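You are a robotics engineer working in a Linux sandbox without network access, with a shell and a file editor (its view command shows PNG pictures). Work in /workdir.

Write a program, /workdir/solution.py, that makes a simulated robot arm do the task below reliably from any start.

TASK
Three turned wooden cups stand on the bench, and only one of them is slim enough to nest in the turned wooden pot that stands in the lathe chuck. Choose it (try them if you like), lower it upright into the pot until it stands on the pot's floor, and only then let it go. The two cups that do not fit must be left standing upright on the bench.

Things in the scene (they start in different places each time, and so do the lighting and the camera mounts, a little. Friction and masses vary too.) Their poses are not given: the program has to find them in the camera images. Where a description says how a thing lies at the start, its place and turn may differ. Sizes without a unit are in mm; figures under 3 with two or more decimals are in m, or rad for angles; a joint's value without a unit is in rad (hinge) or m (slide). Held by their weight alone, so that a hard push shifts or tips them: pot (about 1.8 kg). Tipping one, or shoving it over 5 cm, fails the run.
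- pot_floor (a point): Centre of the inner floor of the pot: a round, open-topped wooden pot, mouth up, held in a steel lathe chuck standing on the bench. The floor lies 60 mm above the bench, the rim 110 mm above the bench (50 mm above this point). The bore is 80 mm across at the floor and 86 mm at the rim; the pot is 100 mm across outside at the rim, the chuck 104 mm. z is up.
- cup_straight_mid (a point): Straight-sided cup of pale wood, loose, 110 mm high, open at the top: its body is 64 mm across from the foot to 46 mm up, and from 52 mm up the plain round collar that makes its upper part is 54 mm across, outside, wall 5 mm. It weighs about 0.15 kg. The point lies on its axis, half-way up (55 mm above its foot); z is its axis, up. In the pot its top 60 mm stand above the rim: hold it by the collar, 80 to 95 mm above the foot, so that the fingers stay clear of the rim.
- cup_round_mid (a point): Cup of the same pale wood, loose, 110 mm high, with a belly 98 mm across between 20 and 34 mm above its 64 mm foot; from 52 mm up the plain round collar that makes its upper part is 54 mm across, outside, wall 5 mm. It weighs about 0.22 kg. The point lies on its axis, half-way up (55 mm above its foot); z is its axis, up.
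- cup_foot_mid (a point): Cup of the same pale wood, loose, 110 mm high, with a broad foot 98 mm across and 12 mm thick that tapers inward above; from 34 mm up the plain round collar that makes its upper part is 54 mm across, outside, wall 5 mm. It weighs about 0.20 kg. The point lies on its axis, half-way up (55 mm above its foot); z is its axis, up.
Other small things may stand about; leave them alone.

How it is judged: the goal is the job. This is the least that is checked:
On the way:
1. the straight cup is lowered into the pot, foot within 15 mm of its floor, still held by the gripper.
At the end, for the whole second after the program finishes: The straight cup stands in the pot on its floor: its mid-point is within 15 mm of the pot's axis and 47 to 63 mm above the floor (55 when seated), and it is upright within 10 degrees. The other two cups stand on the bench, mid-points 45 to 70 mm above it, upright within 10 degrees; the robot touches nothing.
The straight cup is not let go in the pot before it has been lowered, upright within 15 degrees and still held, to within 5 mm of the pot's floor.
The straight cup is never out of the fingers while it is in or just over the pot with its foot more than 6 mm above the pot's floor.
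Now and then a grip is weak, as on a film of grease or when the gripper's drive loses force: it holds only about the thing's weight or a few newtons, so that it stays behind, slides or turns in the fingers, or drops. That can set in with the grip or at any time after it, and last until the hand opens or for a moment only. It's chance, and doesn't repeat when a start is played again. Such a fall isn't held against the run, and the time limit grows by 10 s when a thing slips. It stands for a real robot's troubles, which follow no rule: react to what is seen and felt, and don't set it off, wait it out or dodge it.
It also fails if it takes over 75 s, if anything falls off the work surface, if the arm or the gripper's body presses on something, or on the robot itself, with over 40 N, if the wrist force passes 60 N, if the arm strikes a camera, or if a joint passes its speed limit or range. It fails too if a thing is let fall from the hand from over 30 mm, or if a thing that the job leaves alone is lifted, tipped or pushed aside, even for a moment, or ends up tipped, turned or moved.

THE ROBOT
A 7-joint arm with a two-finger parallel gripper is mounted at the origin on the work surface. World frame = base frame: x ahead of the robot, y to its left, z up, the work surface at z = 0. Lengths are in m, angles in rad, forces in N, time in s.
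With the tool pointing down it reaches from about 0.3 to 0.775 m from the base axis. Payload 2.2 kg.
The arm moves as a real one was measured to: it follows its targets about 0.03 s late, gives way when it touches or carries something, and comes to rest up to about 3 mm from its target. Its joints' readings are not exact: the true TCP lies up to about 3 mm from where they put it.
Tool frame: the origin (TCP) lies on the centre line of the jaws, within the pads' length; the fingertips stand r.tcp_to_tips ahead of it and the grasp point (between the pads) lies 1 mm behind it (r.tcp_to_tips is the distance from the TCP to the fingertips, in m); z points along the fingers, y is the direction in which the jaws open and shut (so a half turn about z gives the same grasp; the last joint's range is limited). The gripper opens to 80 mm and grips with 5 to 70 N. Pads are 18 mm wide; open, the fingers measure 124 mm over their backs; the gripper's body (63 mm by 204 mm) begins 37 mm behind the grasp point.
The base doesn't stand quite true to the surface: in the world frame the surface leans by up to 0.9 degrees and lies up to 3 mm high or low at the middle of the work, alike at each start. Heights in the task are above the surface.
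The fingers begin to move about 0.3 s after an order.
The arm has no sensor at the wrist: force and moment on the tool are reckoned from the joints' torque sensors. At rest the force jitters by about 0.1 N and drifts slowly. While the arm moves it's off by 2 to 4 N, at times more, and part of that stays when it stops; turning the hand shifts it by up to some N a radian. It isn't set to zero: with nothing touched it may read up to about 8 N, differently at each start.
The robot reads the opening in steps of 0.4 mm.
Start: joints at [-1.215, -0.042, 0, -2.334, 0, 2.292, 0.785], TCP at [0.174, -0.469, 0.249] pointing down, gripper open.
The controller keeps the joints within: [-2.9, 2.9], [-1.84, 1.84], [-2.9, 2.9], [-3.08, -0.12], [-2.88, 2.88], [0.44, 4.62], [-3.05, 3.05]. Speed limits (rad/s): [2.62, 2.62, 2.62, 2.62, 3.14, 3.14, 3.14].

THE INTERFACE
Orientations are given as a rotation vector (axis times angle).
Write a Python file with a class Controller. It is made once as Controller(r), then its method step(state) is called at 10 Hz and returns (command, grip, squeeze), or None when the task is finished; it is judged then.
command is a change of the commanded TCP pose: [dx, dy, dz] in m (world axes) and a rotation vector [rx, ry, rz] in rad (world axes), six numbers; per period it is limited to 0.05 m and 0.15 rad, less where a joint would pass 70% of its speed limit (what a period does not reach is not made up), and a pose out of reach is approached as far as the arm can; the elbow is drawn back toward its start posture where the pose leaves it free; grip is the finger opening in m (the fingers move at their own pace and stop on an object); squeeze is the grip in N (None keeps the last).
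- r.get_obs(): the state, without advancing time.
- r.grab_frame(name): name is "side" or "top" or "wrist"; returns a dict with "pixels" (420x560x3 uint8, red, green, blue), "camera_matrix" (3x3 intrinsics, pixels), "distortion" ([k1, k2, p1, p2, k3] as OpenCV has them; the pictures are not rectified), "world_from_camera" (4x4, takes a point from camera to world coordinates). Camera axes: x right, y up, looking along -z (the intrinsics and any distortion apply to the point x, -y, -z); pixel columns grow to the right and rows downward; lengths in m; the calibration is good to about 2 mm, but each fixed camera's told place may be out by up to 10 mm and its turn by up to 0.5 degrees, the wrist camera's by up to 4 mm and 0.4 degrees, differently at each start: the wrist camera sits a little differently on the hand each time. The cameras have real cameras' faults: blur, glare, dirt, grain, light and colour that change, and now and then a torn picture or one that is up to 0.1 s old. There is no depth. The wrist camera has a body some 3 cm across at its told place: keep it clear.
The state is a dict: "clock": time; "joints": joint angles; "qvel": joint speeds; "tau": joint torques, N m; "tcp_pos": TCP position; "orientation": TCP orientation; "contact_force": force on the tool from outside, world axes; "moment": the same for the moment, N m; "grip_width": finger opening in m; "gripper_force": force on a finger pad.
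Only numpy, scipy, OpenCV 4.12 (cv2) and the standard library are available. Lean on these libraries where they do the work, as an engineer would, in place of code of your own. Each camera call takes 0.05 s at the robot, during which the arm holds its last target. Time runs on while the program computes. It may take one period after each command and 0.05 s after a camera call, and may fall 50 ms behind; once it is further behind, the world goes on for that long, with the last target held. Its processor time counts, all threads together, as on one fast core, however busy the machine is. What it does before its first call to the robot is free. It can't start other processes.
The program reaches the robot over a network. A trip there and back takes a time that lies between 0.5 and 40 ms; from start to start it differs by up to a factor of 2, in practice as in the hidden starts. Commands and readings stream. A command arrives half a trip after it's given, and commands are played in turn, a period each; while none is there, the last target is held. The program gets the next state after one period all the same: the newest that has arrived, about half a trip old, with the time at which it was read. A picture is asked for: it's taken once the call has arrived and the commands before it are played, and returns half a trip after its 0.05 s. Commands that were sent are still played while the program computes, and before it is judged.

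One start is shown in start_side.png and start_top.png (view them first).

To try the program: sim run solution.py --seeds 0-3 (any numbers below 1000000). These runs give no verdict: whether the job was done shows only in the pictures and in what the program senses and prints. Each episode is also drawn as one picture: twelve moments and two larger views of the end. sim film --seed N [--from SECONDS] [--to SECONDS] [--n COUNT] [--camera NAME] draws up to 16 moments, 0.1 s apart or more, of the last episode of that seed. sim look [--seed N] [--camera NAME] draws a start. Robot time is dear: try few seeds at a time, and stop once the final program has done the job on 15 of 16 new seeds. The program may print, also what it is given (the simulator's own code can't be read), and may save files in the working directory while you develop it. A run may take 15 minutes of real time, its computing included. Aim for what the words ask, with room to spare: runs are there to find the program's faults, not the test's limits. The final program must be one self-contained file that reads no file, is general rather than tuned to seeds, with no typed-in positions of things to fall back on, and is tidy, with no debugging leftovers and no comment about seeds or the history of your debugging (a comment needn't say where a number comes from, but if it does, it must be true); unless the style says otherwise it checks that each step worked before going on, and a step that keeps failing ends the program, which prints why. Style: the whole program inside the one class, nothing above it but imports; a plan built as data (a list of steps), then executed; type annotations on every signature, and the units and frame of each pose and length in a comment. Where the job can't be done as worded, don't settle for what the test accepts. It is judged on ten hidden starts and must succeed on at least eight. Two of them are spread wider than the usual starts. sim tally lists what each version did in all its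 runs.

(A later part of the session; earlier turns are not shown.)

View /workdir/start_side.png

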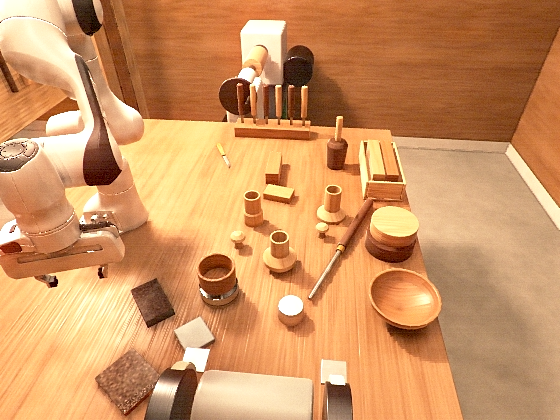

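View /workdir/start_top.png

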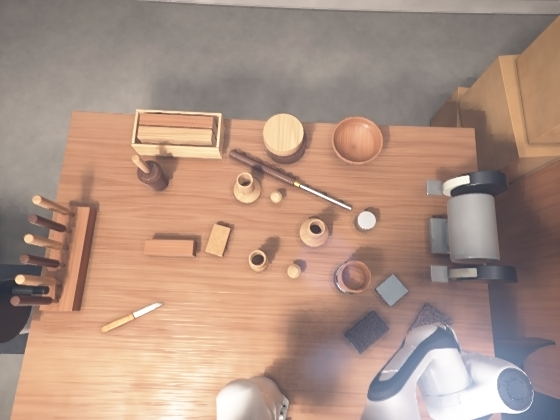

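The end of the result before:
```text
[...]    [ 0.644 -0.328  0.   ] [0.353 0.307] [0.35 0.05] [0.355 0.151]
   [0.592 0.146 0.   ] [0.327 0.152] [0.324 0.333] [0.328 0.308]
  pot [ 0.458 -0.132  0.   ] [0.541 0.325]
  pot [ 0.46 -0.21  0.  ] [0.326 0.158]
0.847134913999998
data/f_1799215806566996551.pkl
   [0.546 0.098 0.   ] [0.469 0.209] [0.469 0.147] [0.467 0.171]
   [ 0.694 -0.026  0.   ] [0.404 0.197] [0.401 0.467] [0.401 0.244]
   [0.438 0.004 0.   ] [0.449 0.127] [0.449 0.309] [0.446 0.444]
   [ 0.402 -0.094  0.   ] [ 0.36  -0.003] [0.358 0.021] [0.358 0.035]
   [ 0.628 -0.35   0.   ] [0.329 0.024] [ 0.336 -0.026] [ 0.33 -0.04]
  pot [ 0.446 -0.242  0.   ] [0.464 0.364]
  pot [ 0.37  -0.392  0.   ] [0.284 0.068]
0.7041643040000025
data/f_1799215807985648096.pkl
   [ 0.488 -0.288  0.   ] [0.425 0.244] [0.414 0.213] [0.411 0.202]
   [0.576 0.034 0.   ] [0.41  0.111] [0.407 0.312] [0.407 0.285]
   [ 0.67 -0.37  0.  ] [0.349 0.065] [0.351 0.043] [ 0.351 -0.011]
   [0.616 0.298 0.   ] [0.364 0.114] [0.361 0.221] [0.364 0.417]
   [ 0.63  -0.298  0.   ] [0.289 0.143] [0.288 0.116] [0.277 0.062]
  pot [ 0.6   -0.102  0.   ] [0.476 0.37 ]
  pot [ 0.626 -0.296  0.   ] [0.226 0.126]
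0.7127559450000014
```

```bash
cd /workdir; cat > t2.py <<'E'
import pickle,glob,cv2,numpy as np
d=pickle.load(open(sorted(glob.glob('data/f_*.pkl'))[7],'rb'))
ims=[]
for n in('top','side'):
    f=d[n]; im=cv2.resize(cv2.undistort(f['pixels'],f['camera_matrix'],f['distortion'])[...,::-1],None,fx=2,fy=2); ims.append(im)
cv2.imwrite('m.png',np.hstack(ims))
E
python3 t2.py
```

View /workdir/m.png

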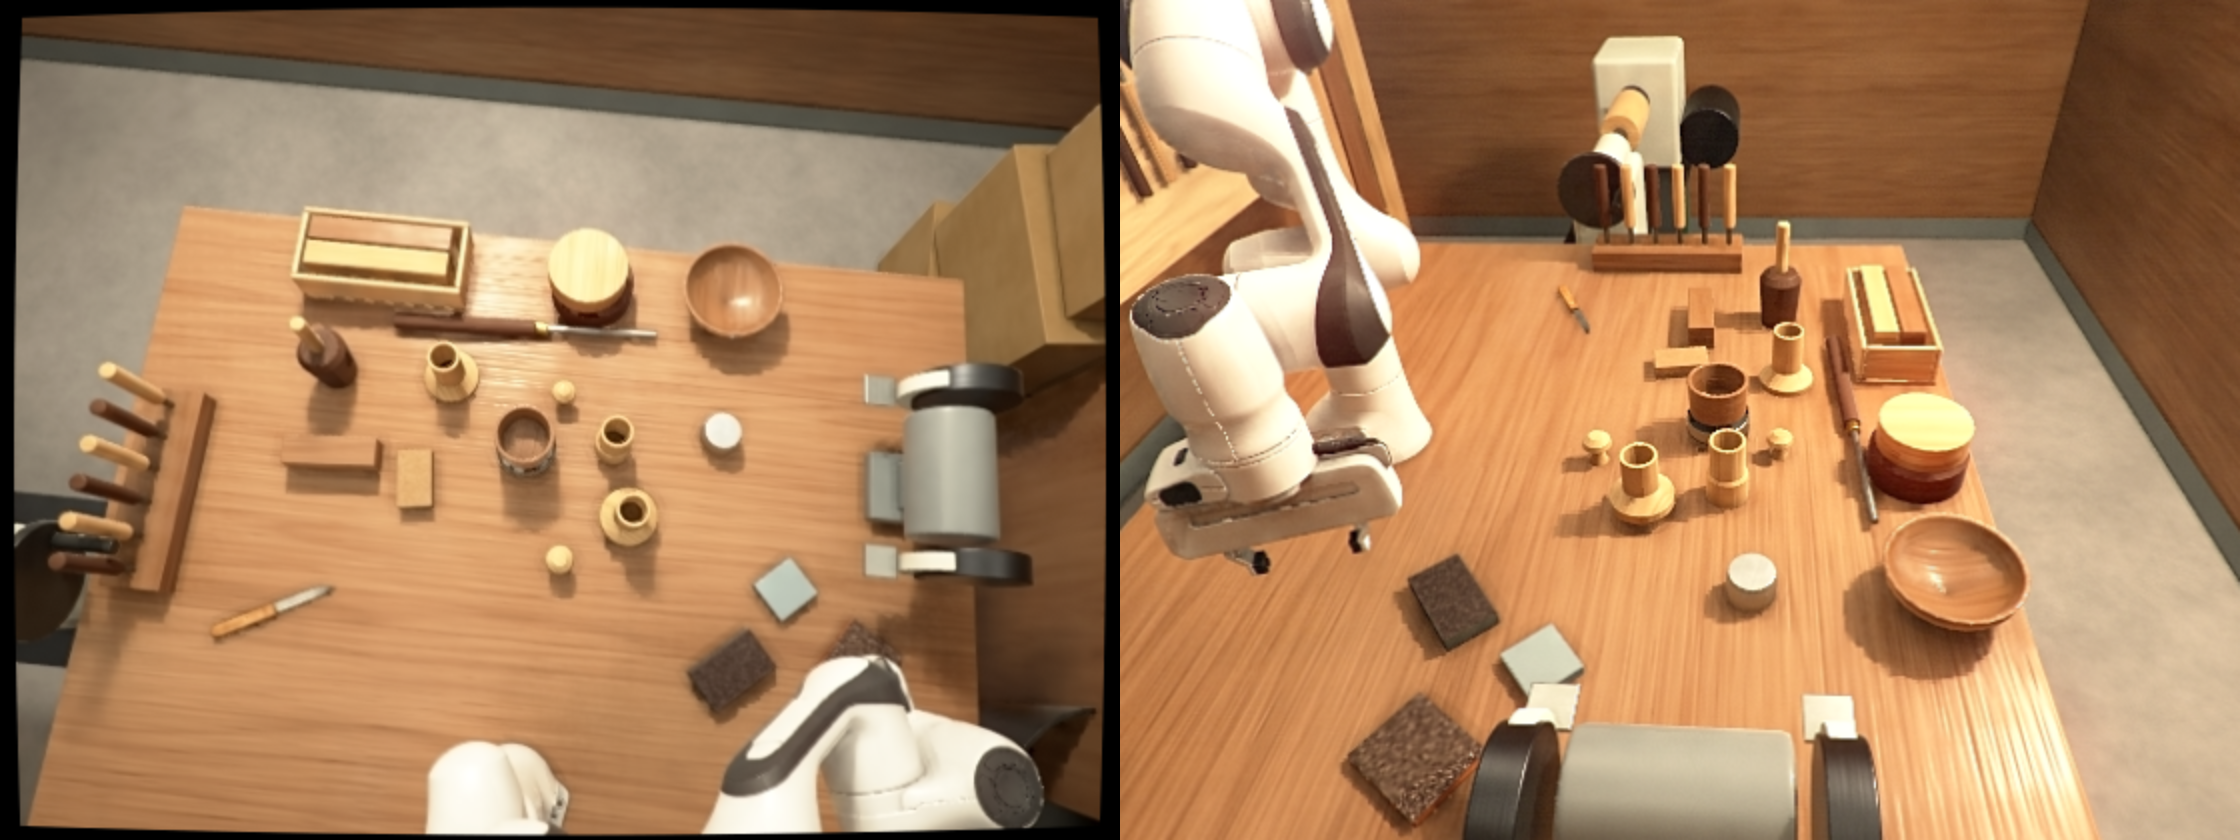

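```bash
cd /workdir; cat > t2.py <<'E'
import pickle,glob,cv2,numpy as np
d=pickle.load(open(sorted(glob.glob('data/f_*.pkl'))[7],'rb'))
P=[d[n]['camera_matrix']@np.diag([1,-1,-1.])@np.linalg.inv(d[n]['world_from_camera'])[:3] for n in('top','side')]
for n,a,b in [('mallet top',(297,323),(1783,225)),('head top',(316,345),(1780,272)),('stack',(588,267),(1925,422)),('tin',(722,430),(1751,572)),('rest',(879,389),(1828,716)),('cup',(617,431),(1728,441)),('mush',(559,558),(1597,437))]:
    X=cv2.triangulatePoints(*P,np.array(a)/2,(np.array(b)-[1120,0])/2); print(n,(X[:3]/X[3]).ravel().round(3))
E
python3 t2.py
```

```text
mallet top [0.663 0.387 0.221]
head top [0.663 0.391 0.123]
stack [ 0.868 -0.042  0.096]
tin [ 0.612 -0.301  0.047]
rest [ 0.689 -0.539  0.115]
cup [ 0.575 -0.117  0.114]
mush [ 0.366 -0.045  0.057]
```

```bash
cd /workdir; cat > solution.py <<'E'
"""Nest the slim wooden cup in the pot that stands in the lathe chuck."""
import itertools
from typing import Any, Callable, Iterator, NamedTuple

import cv2
import numpy as np
from scipy import ndimage, optimize
from scipy.spatial.transform import Rotation


class Controller:
    """Finds the turned things by their outlines, then runs a plan step by step.

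    Lengths are in m, angles in rad, forces in N, times in s. Poses are in the
    world (base) frame unless a comment names another. A turned thing's pose is
    the centre of its foot and the unit vector of its axis.
    """

    # One period's order: change of TCP pose (m and rad, world), opening (m), squeeze (N).
    Order = tuple[np.ndarray, float, float]

    class Failure(Exception):
        """A step's own check has shown that it did not work."""

    class Step(NamedTuple):
        action: Callable[[], Iterator]  # yields orders; raises Failure if its check fails
        fallback: Callable[[], Iterator]  # the step to go back to after a failure

    class View(NamedTuple):
        edges: np.ndarray   # per pixel: edge strength * (cos, sin) of twice the gradient's angle
        matrix: np.ndarray  # 3x4, from a point (m, the view's frame) to the picture (px)
        eye: np.ndarray     # the camera's place, m, the view's frame
        slack: float        # how far the calibration may put a thing out, m

    class Outline(NamedTuple):
        points: np.ndarray    # m, the view's frame
        tangents: np.ndarray  # the edge's direction at each point
        shares: np.ndarray    # each point's weight in the mouth, the collar and the body

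    class Fit(NamedTuple):
        scores: np.ndarray  # agreement of mouth, collar and body: 0 (none) to about 0.7
        foot: np.ndarray    # m, the view's frame
        axis: np.ndarray    # unit vector from foot to mouth, the view's frame

    # Outer profiles as (radius, height above the foot) and the mouths' inner radii, all in m.
    PROFILES = {
        "straight": ((0.032, 0.0), (0.032, 0.046), (0.027, 0.052), (0.027, 0.110)),
        "round": ((0.032, 0.0), (0.049, 0.020), (0.049, 0.034), (0.027, 0.052), (0.027, 0.110)),
        "footed": ((0.049, 0.0), (0.049, 0.012), (0.027, 0.034), (0.027, 0.110)),
        "pot": ((0.052, 0.0), (0.052, 0.025), (0.046, 0.050), (0.050, 0.110)),
    }
    MOUTHS = {"straight": 0.022, "round": 0.022, "footed": 0.022, "pot": 0.043}
    CUPS = ("straight", "round", "footed")
    HEIGHT = 0.110         # m from foot to rim, for the cups and the pot alike
    COLLAR_START = 0.053   # m above the foot; the cups differ only below this
    COLLAR_WIDTH = 0.054   # m
    POT_FLOOR = 0.060      # m above the chuck's foot
    GRIP_HEIGHT = 0.087    # m, TCP above the cup's foot
    HOVER = 0.225          # m, TCP above the bench for close looks and for carrying
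    OPEN = 0.080           # m
    SQUEEZE = 40.0         # N
    PERIOD = 0.1           # s
    TRIES = 4              # failures of one step that end the program
    SEEN = 0.25            # least agreement that counts as seeing a thing
    UP = np.array([0.0, 0.0, 1.0])
    SEARCH_AREA = ((0.24, 0.80), (-0.48, 0.42))  # m, world x and y: the bench within reach
    SURVEY = ((0.52, -0.29, 0.42), (0.52, -0.03, 0.42), (0.52, 0.21, 0.42))  # m, TCP, world
    SURVEY_PITCH = 0.26    # rad; turns the wrist camera to look nearly straight down
    # Far corners of the gripper's body and of the wrist camera: m, tool frame.
    BULK = np.array([[0.032, 0.102, 0], [-0.032, 0.102, 0], [0.032, -0.102, 0],
                     [-0.032, -0.102, 0], [0.105, -0.025, 0]])
    FINGER_BACKS = np.array([[0, 0.062, 0], [0, -0.062, 0]])  # m, tool frame, hand open

    # ------------------------------------------------------------------ plan

    def __init__(self, r: Any) -> None:
        self.robot = r
        self.state = r.get_obs()
        heading = Rotation.from_rotvec(self.state["orientation"]).apply([1.0, 0.0, 0.0])
        # Where the TCP has been sent: x, y, z (m), then yaw and pitch (rad), world.
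        self.pose = np.r_[self.state["tcp_pos"], np.arctan2(heading[1], heading[0]), 0.0]
        self.opening = self.OPEN
        self.holding = False
        self.feet: dict[str, np.ndarray] = {}  # m, world: each turned thing's foot
        self.rejected: list[np.ndarray] = []   # m, world: places that proved not to be the cup
        self.pot_yaw = 0.0                     # rad, world: the hand's heading over the pot
        self.held: Controller.Fit | None = None  # the cup in the tool frame
        self.orders = self.execute([
            self.Step(self.survey, self.survey),
            self.Step(self.measure_pot, self.survey),
            self.Step(self.measure_cup, self.survey),
            self.Step(self.grasp, self.measure_cup),
            self.Step(self.lift, self.measure_cup),
            self.Step(self.carry, self.measure_cup),
            self.Step(self.lower, self.measure_cup),
            self.Step(self.release, self.measure_cup),
        ])

    def step(self, state: dict[str, Any]) -> Order | None:
        self.state = state
        return next(self.orders, None)

    def execute(self, plan: list[Step]) -> Iterator[Order]:
        """Run the steps in turn; after a failure, free the hand and go back to the fallback."""
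        actions = [step.action for step in plan]
        failures = [0] * len(plan)
        index = 0
        while index < len(plan):
            try:
                yield from plan[index].action()
                index += 1
            except self.Failure as failure:
                failures[index] += 1
                print(f"{self.state['clock']:.1f} s: {actions[index].__name__} failed: {failure}")
                yield from self.back_out()
                if failures[index] >= self.TRIES:
                    print(f"Giving up: {actions[index].__name__} keeps failing.")
                    return
                index = actions.index(plan[index].fallback)
        print(f"{self.state['clock']:.1f} s: the straight cup stands in the pot.")

    # ----------------------------------------------------------------- steps

    def survey(self) -> Iterator[Order]:
        """Find the pot and the three cups with all the cameras."""
        views = [self.look(name) for name in ("top", "side")]
        for place in self.SURVEY:
            yield from self.move(np.array(place), 0.0, self.SURVEY_PITCH, speed=0.45)
            yield from self.wait(0.3)
            views.append(self.look("wrist"))
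        pots = self.rim_candidates(views, "pot", 3)
        self.feet["pot"] = pots[np.argmax([self.judge(views, "pot", foot).sum() for foot in pots])]
        cups = [foot for foot in self.rim_candidates(views, "straight", 6)
                if np.linalg.norm(foot - self.feet["pot"]) > 0.07]
        scores = np.array([[self.judge(views, kind, foot).sum() for foot in cups] for kind in self.CUPS])
        for place, (column, foot) in itertools.product(self.rejected, enumerate(cups)):
            scores[0, column] -= 0.3 * (np.linalg.norm(foot - place) < 0.03)
        if len(cups) < len(self.CUPS):
            raise self.Failure("fewer than three cups are in sight")
        for row, column in zip(*optimize.linear_sum_assignment(scores, maximize=True)):
            self.feet[self.CUPS[row]] = cups[column]

    def measure_pot(self) -> Iterator[Order]:
        """Measure the pot from close by, with the hand turned as it will be for lowering."""
        self.pot_yaw = self.choose_yaw("pot")
        yield from self.hover(self.feet["pot"], self.pot_yaw)
        fit, _ = self.measure("pot", self.feet["pot"])
        self.feet["pot"] = fit.foot

    def measure_cup(self) -> Iterator[Order]:
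        """Measure the chosen cup from close by and make sure that it is the slim one."""
        yield from self.hover(self.feet["straight"], self.choose_yaw("straight"))
        self.rejected.append(self.feet["straight"])
        fit, view = self.measure("straight", self.feet["straight"])
        bodies = [self.fit(view, kind, fit.foot, self.UP, 0.001).scores[2] for kind in self.CUPS]
        if np.argmax(bodies) != 0:
            raise self.Failure("the cup under the hand is one of the wide ones")
        self.rejected.pop()
        self.feet["straight"] = fit.foot

    def grasp(self) -> Iterator[Order]:
        """Take the cup by its collar."""
        place = self.feet["straight"] + self.GRIP_HEIGHT * self.UP
        yield from self.move(place + 0.045 * self.UP, speed=0.2)
        yield from self.settle()
        if (yield from self.move(place, speed=0.08, stop_force=10.0)):
            raise self.Failure("the hand met something on its way down")
        yield from self.set_fingers(0.0)
        self.holding = True
        self.check_grip()

    def lift(self) -> Iterator[Order]:
        """Raise the cup above the rims and see how it hangs."""
        self.held = self.look_in_hand()
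        yield from self.move(np.r_[self.pose[:2], self.feet["pot"][2] + self.HOVER], speed=0.2)
        yield from self.wait(0.2)
        self.held = self.look_in_hand()

    def carry(self) -> Iterator[Order]:
        """Bring the cup's foot over the pot's mouth."""
        yield from self.move(self.over_pot(self.HOVER - self.GRIP_HEIGHT), self.pot_yaw, speed=0.3)
        yield from self.settle()
        self.held = self.look_in_hand()

    def lower(self) -> Iterator[Order]:
        """Lower the cup until the pot's floor is felt."""
        if (yield from self.move(self.over_pot(self.POT_FLOOR + 0.010), speed=0.08, stop_force=9.0)):
            raise self.Failure("the cup met something above the pot's floor")
        yield from self.wait(0.2)
        felt = yield from self.move(self.over_pot(self.POT_FLOOR - 0.007), speed=0.015, stop_force=5.0)
        yield from self.wait(0.3)
        self.held = self.look_in_hand()

    def release(self) -> Iterator[Order]:
        """Let go, rise, and see that the cup stands on the pot's floor."""
        self.holding = False
        yield from self.set_fingers(self.OPEN)
        yield from self.move(self.feet["pot"] + (self.HOVER + self.POT_FLOOR) * self.UP, speed=0.2)
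        yield from self.wait(0.3)
        self.measure("straight", self.feet["pot"] + self.POT_FLOOR * self.UP)

    def back_out(self) -> Iterator[Order]:
        self.holding = False
        yield from self.set_fingers(self.OPEN)
        yield from self.move(np.r_[self.pose[:2], 0.28], speed=0.2)

    # ---------------------------------------------------------------- motion

    @staticmethod
    def attitude(yaw: float, pitch: float = 0.0) -> Rotation:
        """Tool pointing down, its x axis heading along yaw, its tips pitched that way (rad)."""
        return Rotation.from_euler("ZYX", [yaw, -pitch, np.pi])

    def order(self, change: np.ndarray) -> Iterator[Order]:
        """Play one period (change: m and rad, world), then check any grip."""
        yield change, self.opening, self.SQUEEZE
        if self.holding:
            self.check_grip()

    def wait(self, duration: float) -> Iterator[Order]:
        for _ in range(round(duration / self.PERIOD)):
            yield from self.order(np.zeros(6))

    def move(self, place: np.ndarray, yaw: float | None = None, pitch: float = 0.0,
             speed: float = 0.3, stop_force: float = 25.0) -> Iterator[Order]:
        """Move the TCP straight to place (m) at up to speed (m/s); True if a force stopped it."""
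        start, force = self.pose, self.state["contact_force"]
        way = np.r_[place, start[3] if yaw is None else yaw, pitch] - start
        cruise = max(np.linalg.norm(way[:3]) / speed, np.linalg.norm(way[3:]) / 1.2)
        ramp = np.ones(1 + min(round(speed / 0.08), 5))
        pace = np.convolve(np.ones(int(cruise / self.PERIOD) + 1), ramp)
        for share in np.cumsum(pace) / pace.sum():
            last, self.pose = self.pose, start + share * way
            turn = self.attitude(*self.pose[3:]) * self.attitude(*last[3:]).inv()
            yield from self.order(np.r_[self.pose[:3] - last[:3], turn.as_rotvec()])
            if np.linalg.norm(self.state["contact_force"] - force) > stop_force:
                return True
        return False

    def settle(self) -> Iterator[Order]:
        """Come to rest and take out what the arm is short of its target."""
        yield from self.wait(0.2)
        turn = self.attitude(*self.pose[3:]) * Rotation.from_rotvec(self.state["orientation"]).inv()
        yield from self.order(np.r_[self.pose[:3] - self.state["tcp_pos"], turn.as_rotvec()])

    def hover(self, foot: np.ndarray, yaw: float) -> Iterator[Order]:
        """Stand still over a thing's foot (m) with the hand heading along yaw (rad)."""
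        yield from self.move(foot + self.HOVER * self.UP, yaw, speed=0.4)
        yield from self.wait(0.4)

    def set_fingers(self, opening: float) -> Iterator[Order]:
        """Order an opening (m) and wait until the fingers have stopped."""
        self.opening = opening
        yield from self.wait(0.5)
        for _ in range(15):
            before = self.state["grip_width"]
            yield from self.wait(self.PERIOD)
            if abs(self.state["grip_width"] - before) < 0.0006:
                break

    def check_grip(self) -> None:
        if abs(self.state["grip_width"] - self.COLLAR_WIDTH) > 0.006:
            raise self.Failure("the cup's collar is not between the fingers")

    def over_pot(self, height: float) -> np.ndarray:
        """TCP place (m) that puts the held cup's foot on the pot's axis, height (m) above the bench."""
        return self.feet["pot"] + height * self.UP - self.attitude(self.pot_yaw).apply(self.held.foot)

    def choose_yaw(self, kind: str) -> float:
        """Heading (rad) that keeps the fingers off the neighbours and the hand's bulk inboard."""
        foot = self.feet[kind]
        bearing = np.arctan2(foot[1], foot[0])
        yaws = bearing + np.linspace(-2.0, 2.0, 41)
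        costs = 0.003 * np.abs(yaws - self.pose[3]) + 0.003 * np.abs(yaws - bearing)
        for index, yaw in enumerate(yaws):
            hand = self.attitude(yaw)
            costs[index] += max(0.0, np.abs((foot + hand.apply(self.BULK))[:, 1]).max() - 0.30)
            for other in self.feet.keys() - {kind}:
                gaps = np.linalg.norm((foot + hand.apply(self.FINGER_BACKS) - self.feet[other])[:, :2], axis=1)
                costs[index] += 3 * max(0.0, self.PROFILES[other][-1][0] + 0.03 - gaps.min())
        return float(yaws[costs.argmin()])

    # ---------------------------------------------------------------- vision

    def tool_pose(self) -> np.ndarray:
        """4x4 from the tool frame to the world (m), as the joints put it."""
        pose = np.eye(4)
        pose[:3, :3] = Rotation.from_rotvec(self.state["orientation"]).as_matrix()
        pose[:3, 3] = self.state["tcp_pos"]
        return pose

    def look(self, camera: str) -> View:
        """A camera's view in the world frame."""
        frame = self.robot.grab_frame(camera)
        return self.make_view(frame, frame["world_from_camera"], 0.006 if camera == "wrist" else 0.014)

    def look_in_hand(self) -> Fit:
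        """The held cup's pose in the tool frame."""
        frame = self.robot.grab_frame("wrist")
        view = self.make_view(frame, np.linalg.inv(self.tool_pose()) @ frame["world_from_camera"], 0.006)
        return self.fit(view, "straight", self.GRIP_HEIGHT * self.UP, -self.UP, 0.008)

    def measure(self, kind: str, near: np.ndarray) -> tuple[Fit, View]:
        """Fit an upright thing near a foot (m) in wrist pictures until two of them agree."""
        fits = []
        for _ in range(4):
            view = self.look("wrist")
            fit = self.fit(view, kind, near, self.UP, 0.016)
            if fit.scores[:2].min() > self.SEEN:
                if any(np.linalg.norm(fit.foot - earlier.foot) < 0.003 for earlier in fits):
                    return fit, view
                fits.append(fit)
        raise self.Failure(f"no {kind} outline is where it was expected")

    def make_view(self, frame: dict[str, Any], pose: np.ndarray, slack: float) -> View:
        """Edge picture of a frame whose camera stands at pose (4x4, m, the view's frame)."""
        picture = cv2.undistort(frame["pixels"], frame["camera_matrix"], frame["distortion"])
        picture = cv2.GaussianBlur(cv2.medianBlur(picture, 3).astype(np.float32), (0, 0), 0.7)
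        gx, gy = (cv2.Sobel(picture, cv2.CV_32F, *order, scale=0.125) for order in ((1, 0), (0, 1)))
        xx, yy, xy = (np.einsum("ijk,ijk->ij", a, b) for a, b in ((gx, gx), (gy, gy), (gx, gy)))
        size = np.sqrt(xx + yy) + 1e-3
        usual = 1.0 + cv2.blur(size, (31, 31))
        edges = np.dstack((xx - yy, 2 * xy)) / (size * (size + usual))[..., None]
        matrix = frame["camera_matrix"] @ np.diag([1.0, -1.0, -1.0]) @ np.linalg.inv(pose)[:3]
        return self.View(edges, matrix, pose[:3, 3], slack)

    @staticmethod
    def project(view: View, points: np.ndarray) -> np.ndarray:
        """Pixel columns and rows of points (m, the view's frame)."""
        seen = points @ view.matrix[:, :3].T + view.matrix[:, 3]
        return (seen[..., :2] / np.maximum(seen[..., 2:], 1e-3)).astype(np.float32)

    def covers(self, view: View, points: np.ndarray, margin: int = 20) -> np.ndarray:
        """Whether points (m, the view's frame) lie margin (px) inside the picture."""
        pixels = self.project(view, points)
        return ((pixels > margin) & (pixels < np.array(view.edges.shape[1::-1]) - margin)).all(axis=-1)

    def outline(self, view: View, kind: str, foot: np.ndarray, axis: np.ndarray) -> Outline:
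        """The edges that a turned thing at this pose (m, the view's frame) shows to the view."""
        profile = self.PROFILES[kind]
        rise = (view.eye - foot) @ axis
        toward = view.eye - foot - rise * axis
        away = np.linalg.norm(toward)
        # Worked out in the thing's frame: origin at the foot, x toward the eye, z along the axis.
        basis = np.array([toward / away, np.cross(axis, toward / away), axis])
        turn = np.linspace(0, 2 * np.pi, 48, endpoint=False)
        ring = np.c_[np.cos(turn), np.sin(turn), 0 * turn]
        circles = ((self.MOUTHS[kind], self.HEIGHT), *profile)
        points = [radius * ring + height * self.UP for radius, height in circles]
        tangents = [np.cross(self.UP, ring)] * len(circles)
        for (r0, h0), (r1, h1) in itertools.pairwise(profile):
            grazing = (r0 + (r1 - r0) / (h1 - h0) * (rise - h0)) / away
            for side in (-1, 1) if abs(grazing) < 1 else ():
                out = np.array([grazing, side * np.sqrt(1 - grazing ** 2), 0.0])
                low, high = r0 * out + h0 * self.UP, r1 * out + h1 * self.UP
                points.append(np.linspace(low, high, int((h1 - h0) / 0.004) + 2)[1:-1])
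                tangents.append(np.tile((high - low) / (h1 - h0), (len(points[-1]), 1)))
        points, tangents = np.vstack(points), np.vstack(tangents)
        parts = np.where(points[:, 2] > self.COLLAR_START, 1, 2)
        parts[:len(ring)] = 0
        sight = np.array([away, 0.0, rise]) - points
        sight /= np.linalg.norm(sight, axis=1, keepdims=True)
        rays = points + np.arange(0.003, 0.13, 0.004)[:, None, None] * sight
        radii, heights = np.transpose(profile)
        solid = np.interp(rays[..., 2], heights, radii, left=0.0, right=0.0) - 0.0003
        hidden = (np.hypot(rays[..., 0], rays[..., 1]) < solid).any(axis=0)
        points = foot + points @ basis
        shares = np.eye(3)[parts] * (~hidden & self.covers(view, points, 2))[:, None]
        keep = ~hidden
        return self.Outline(points[keep], tangents[keep] @ basis, shares[keep] / np.maximum(shares.sum(axis=0), 12))

    def agreement(self, view: View, outline: Outline, shifts: np.ndarray) -> np.ndarray:
        """How well the picture's edges run along mouth, collar and body, for each shift (m)."""
        along = self.project(view, outline.points + 0.001 * outline.tangents) - self.project(view, outline.points)
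        angle = 2 * np.arctan2(along[:, 0], -along[:, 1])
        edges = cv2.remap(view.edges, self.project(view, outline.points + shifts[:, None]), None, cv2.INTER_LINEAR)
        return (edges[..., 0] * np.cos(angle) + edges[..., 1] * np.sin(angle)) @ outline.shares

    @staticmethod
    def lattice(reach: tuple[float, float, float], pitch: float) -> np.ndarray:
        """Shifts (m) pitch apart, out to reach along x, y and z."""
        lines = [pitch * np.arange(-round(far / pitch), round(far / pitch) + 1) for far in reach]
        return np.stack(np.meshgrid(*lines), axis=-1).reshape(-1, 3)

    def fit(self, view: View, kind: str, foot: np.ndarray, axis: np.ndarray, reach: float) -> Fit:
        """Best place for a thing within reach (m) of foot (m, the view's frame)."""
        for span, pitch in (((reach, reach, reach / 2), reach / 12), ((0.0015, 0.0015, 0.003), 0.0004)):
            shifts = self.lattice(span, max(pitch, 0.0004))
            scores = self.agreement(view, self.outline(view, kind, foot, axis), shifts)
            best = np.argmax(scores @ [1.0, 1.0, 0.5])
            foot = foot + shifts[best]
        return self.Fit(scores[best], foot, axis)

    def rim_candidates(self, views: list[View], kind: str, count: int) -> list[np.ndarray]:
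        """Feet (m) under the places at rim height that look most like this rim, best first."""
        pitch = 0.002
        xs, ys = (np.arange(low, high, pitch) for low, high in self.SEARCH_AREA)
        plane = np.stack(np.meshgrid(xs, ys, [self.HEIGHT], indexing="ij"), axis=-1)[:, :, 0]
        dx, dy = np.mgrid[-27:28, -27:28] * pitch
        rings = sum(np.exp(-0.5 * ((np.hypot(dx, dy) - radius) / 0.0012) ** 2)
                    for radius in (self.MOUTHS[kind], self.PROFILES[kind][-1][0]))
        kernel = rings * np.exp(2j * np.arctan2(dy, dx)) / rings.sum()
        total, weight = 0.0, 1.0
        for view in views:
            pixels = self.project(view, plane)
            edges = cv2.remap(view.edges, pixels, None, cv2.INTER_LINEAR)
            angle = np.arctan2(edges[..., 1], edges[..., 0]) / 2
            nx, ny = (np.cos(angle) * slope[..., 0] + np.sin(angle) * slope[..., 1]
                      for slope in np.gradient(pixels, axis=(0, 1)))
            size, angle = np.hypot(edges[..., 0], edges[..., 1]), 2 * np.arctan2(ny, nx)
            score = (cv2.filter2D(size * np.cos(angle), -1, kernel.real)
                     + cv2.filter2D(size * np.sin(angle), -1, kernel.imag))
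            inside = self.covers(view, plane)
            total += inside * ndimage.maximum_filter(score, 2 * round(view.slack / pitch) + 1)
            weight += inside
        total = ndimage.gaussian_filter(total / weight, 1.5)
        feet = []
        for _ in range(count):
            rim = plane[np.unravel_index(total.argmax(), total.shape)]
            total[np.linalg.norm(plane - rim, axis=-1) < 0.05] = -1.0
            feet.append(rim - self.HEIGHT * self.UP)
        return feet

    def judge(self, views: list[View], kind: str, foot: np.ndarray) -> np.ndarray:
        """Mean agreement of the views with a thing's mouth, collar and body near foot (m)."""
        found = []
        for view in views:
            if self.covers(view, foot + self.HEIGHT * self.UP):
                shifts = self.lattice((view.slack + 0.004, view.slack + 0.004, 0.0), 0.0015)
                scores = self.agreement(view, self.outline(view, kind, foot, self.UP), shifts)
                found.append(scores[np.argmax(scores @ [1.0, 1.0, 0.5])])
        return np.mean(found, axis=0) if found else np.zeros(3)
E
cat > devtail.py <<'E'

import pickle, time, functools
np.set_printoptions(precision=4, suppress=True, linewidth=200)
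Base = Controller
class Spy:
    def __init__(s, r, c): s.r=r; s.c=c; s.tcp_to_tips=r.tcp_to_tips
    def get_obs(s): return s.r.get_obs()
    def grab_frame(s, n):
        f=s.r.grab_frame(n); s.c.frames.append(dict(f, name=n, state=s.c.state, tag=s.c.tag)); return f
class Controller(Base):
    def __init__(s, r):
        s.frames=[]; s.log=[]; s.tag=''; s.fits=[]
        super().__init__(Spy(r, s))
    def execute(s, plan):
        def wrap(a):
            def g():
                s.tag=a.__name__; print('[%.1f] %s'%(s.state['clock'], s.tag)); yield from a()
            g.__name__=a.__name__; return g
        w={p.action:wrap(p.action) for p in plan}
        yield from super().execute([p._replace(action=w[p.action], fallback=w[p.fallback]) for p in plan])
    def step(s, st):
        try: o=super().step(st)
        except Exception:
            import traceback; print(traceback.format_exc()); o=None
        s.log.append((s.tag, st, s.pose.copy()))
        if o is None or (st['clock']>72 and not hasattr(s,'sv')):
            s.sv=1; n='data/r_%d.pkl'%time.time_ns(); print(n, s.feet)
            pickle.dump(dict(frames=s.frames, log=s.log, fits=s.fits, feet=s.feet), open(n,'wb'))
        return o
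    def measure(s, *a):
        o=super().measure(*a); f=o[0]; print('   measure', a[0], f.scores, f.foot, 'moved', f.foot-a[1], 'yaw %.2f'%s.pose[3]); s.fits.append((len(s.frames)-1,'w',a[0],tuple(f))); return o
    def look_in_hand(s, *a):
        f=super().look_in_hand(*a); print('   hand', f.scores, f.foot, f.axis); s.fits.append((len(s.frames)-1,'t','straight',tuple(f))); return f
E
cat > go.sh <<'E'
cat solution.py devtail.py > dev.py; sim run dev.py --seeds $1
E
sh go.sh 0-3
```

```text
seed 0: ran (23.62 s, 0.92 s of it while the program computed)
  peaks (forces smoothed over 0.04 s; joint_speed as a share of its limit): {'wrist_N': 6.43, 'joint_speed': 0.42}
  printed:
    [0.0] survey
    [5.0] measure_pot
       measure pot [0.6682 0.4091 0.3507] [ 0.5849 -0.2051 -0.0008] moved [ 0.0009  0.0009 -0.0008] yaw -0.84
    [7.5] measure_cup
       measure straight [0.6426 0.5362 0.4528] [ 0.5613 -0.3931 -0.004 ] moved [ 0.0013 -0.0031 -0.004 ] yaw 1.39
    [10.4] grasp
    [13.2] lift
       hand [0.6344 0.5406 0.4227] [-0.0004  0.0007  0.085 ] [-0. -0. -1.]
       hand [0.6778 0.4817 0.4668] [0.     0.0007 0.0857] [-0. -0. -1.]
    [14.5] carry
       hand [0.638 0.475 0.526] [0.0005 0.0004 0.0845] [-0. -0. -1.]
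    [17.2] lower
       hand [0.6538 0.4507 0.5188] [0.0011 0.0007 0.0846] [-0. -0. -1.]
    [19.8] release
       measure straight [0.7294 0.5959 0.4917] [ 0.5853 -0.2055  0.0573] moved [ 0.0004 -0.0004 -0.0019] yaw -0.84
    22.1 s: the straight cup stands in the pot.
    data/r_1799216243377459733.pkl {'pot': array([ 0.5849, -0.2051, -0.0008]), 'straight': array([ 0.5613, -0.3931, -0.004 ]), 'round': array([0.566, 0.128, 0.   ]), 'footed': array([0.412, 0.084, 0.   ])}
seed 1: ran (22.94 s, 0.97 s of it while the program computed)
  peaks (forces smoothed over 0.04 s; joint_speed as a share of its limit): {'wrist_N': 6.41, 'joint_speed': 0.54}
  printed:
    [0.0] survey
    [5.0] measure_pot
       measure pot [0.5653 0.4001 0.4957] [ 0.3536 -0.3351 -0.0008] moved [-0.0044 -0.0031 -0.0008] yaw 1.25
    [7.8] measure_cup
       measure straight [0.7062 0.5528 0.4258] [ 0.4888 -0.1295 -0.0016] moved [ 0.0008  0.0005 -0.0016] yaw -0.26
    [10.2] grasp
    [13.0] lift
       hand [0.4799 0.4411 0.3296] [-0.0015 -0.0029  0.0865] [-0. -0. -1.]
       hand [0.4698 0.3922 0.4425] [-0.0011 -0.0033  0.0861] [-0. -0. -1.]
    [14.2] carry
       hand [0.5923 0.4388 0.3316] [-0.0009 -0.0032  0.0857] [-0. -0. -1.]
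    [16.4] lower
       hand [0.5032 0.5392 0.3914] [ 0.0004 -0.0037  0.0842] [-0. -0. -1.]
    [19.1] release
       measure straight [0.6387 0.5702 0.5166] [ 0.3541 -0.3351  0.0583] moved [ 0.0005  0.     -0.0009] yaw 1.25
    21.3 s: the straight cup stands in the pot.
    data/r_1799216241706908427.pkl {'pot': array([ 0.3536, -0.3351, -0.0008]), 'straight': array([ 0.4888, -0.1295, -0.0016]), 'round': array([ 0.576, -0.246,  0.   ]), 'footed': array([0.664, 0.112, 0.   ])}
seed 2: ran (21.72 s, 1.02 s of it while the program computed)
  peaks (forces smoothed over 0.04 s; joint_speed as a share of its limit): {'wrist_N': 5.99, 'joint_speed': 0.39}
  printed:
    [0.0] survey
    [5.0] measure_pot
       measure pot [0.6557 0.4654 0.3926] [ 0.6617 -0.2028 -0.002 ] moved [ 0.0017  0.0032 -0.002 ] yaw -0.80
    [7.8] measure_cup
       measure straight [0.6602 0.6059 0.5208] [ 0.5252 -0.0025 -0.0016] moved [-0.0008  0.0035 -0.0016] yaw -0.71
    [9.6] grasp
    [12.4] lift
       hand [0.3579 0.5107 0.3884] [ 0.     -0.0003  0.085 ] [-0. -0. -1.]
       hand [0.3912 0.4876 0.3529] [-0.0003 -0.0004  0.0853] [-0. -0. -1.]
    [13.6] carry
       hand [0.4018 0.4958 0.3806] [-0.0003 -0.0004  0.0853] [-0. -0. -1.]
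    [15.3] lower
       hand [0.3725 0.4752 0.4687] [-0.0003 -0.0004  0.0853] [-0. -0. -1.]
    [18.1] release
       measure straight [0.667  0.612  0.5068] [ 0.6617 -0.2024  0.0557] moved [ 0.      0.0004 -0.0023] yaw -0.80
    20.2 s: the straight cup stands in the pot.
    data/r_1799216240542335027.pkl {'pot': array([ 0.6617, -0.2028, -0.002 ]), 'straight': array([ 0.5252, -0.0025, -0.0016]), 'round': array([0.652, 0.248, 0.   ]), 'footed': array([ 0.374, -0.362,  0.   ])}
seed 3: ran (21.22 s, 1.18 s of it while the program computed)
  peaks (forces smoothed over 0.04 s; joint_speed as a share of its limit): {'wrist_N': 5.69, 'joint_speed': 0.43}
  printed:
    [0.0] survey
    [5.0] measure_pot
       measure pot [0.6634 0.463  0.4728] [ 0.6676 -0.0703  0.0009] moved [-0.0004  0.0017  0.0009] yaw -0.11
    [7.3] measure_cup
       measure straight [0.6537 0.567  0.5303] [ 0.5027 -0.0873  0.    ] moved [-0.0013 -0.0013  0.    ] yaw -0.17
    [9.0] grasp
    [11.9] lift
       hand [0.5753 0.4823 0.4684] [-0.0003 -0.0004  0.0855] [-0. -0. -1.]
       hand [0.5409 0.471  0.2927] [-0.0009  0.      0.0866] [-0. -0. -1.]
    [13.2] carry
       hand [0.5947 0.4603 0.4002] [-0.0011  0.      0.0861] [-0. -0. -1.]
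    [14.8] lower
       hand [0.5917 0.5023 0.3458] [-0.0015  0.0004  0.0871] [-0. -0. -1.]
    [17.5] release
       measure straight [0.6569 0.567  0.4627] [ 0.6676 -0.0699  0.0591] moved [ 0.      0.0004 -0.0019] yaw -0.11
    19.7 s: the straight cup stands in the pot.
    data/r_1799216240252085603.pkl {'pot': array([ 0.6676, -0.0703,  0.0009]), 'straight': array([ 0.5027, -0.0873,  0.    ]), 'round': array([0.548, 0.292, 0.   ]), 'footed': array([ 0.54, -0.36,  0.  ])}
seed 0 drawn, picture: /workdir/pics/film_25_0.png
seed 1 drawn, picture: /workdir/pics/film_25_1.png
seed 2 drawn, picture: /workdir/pics/film_25_2.png
seed 3 drawn, picture: /workdir/pics/film_25_3.png
4 run
```

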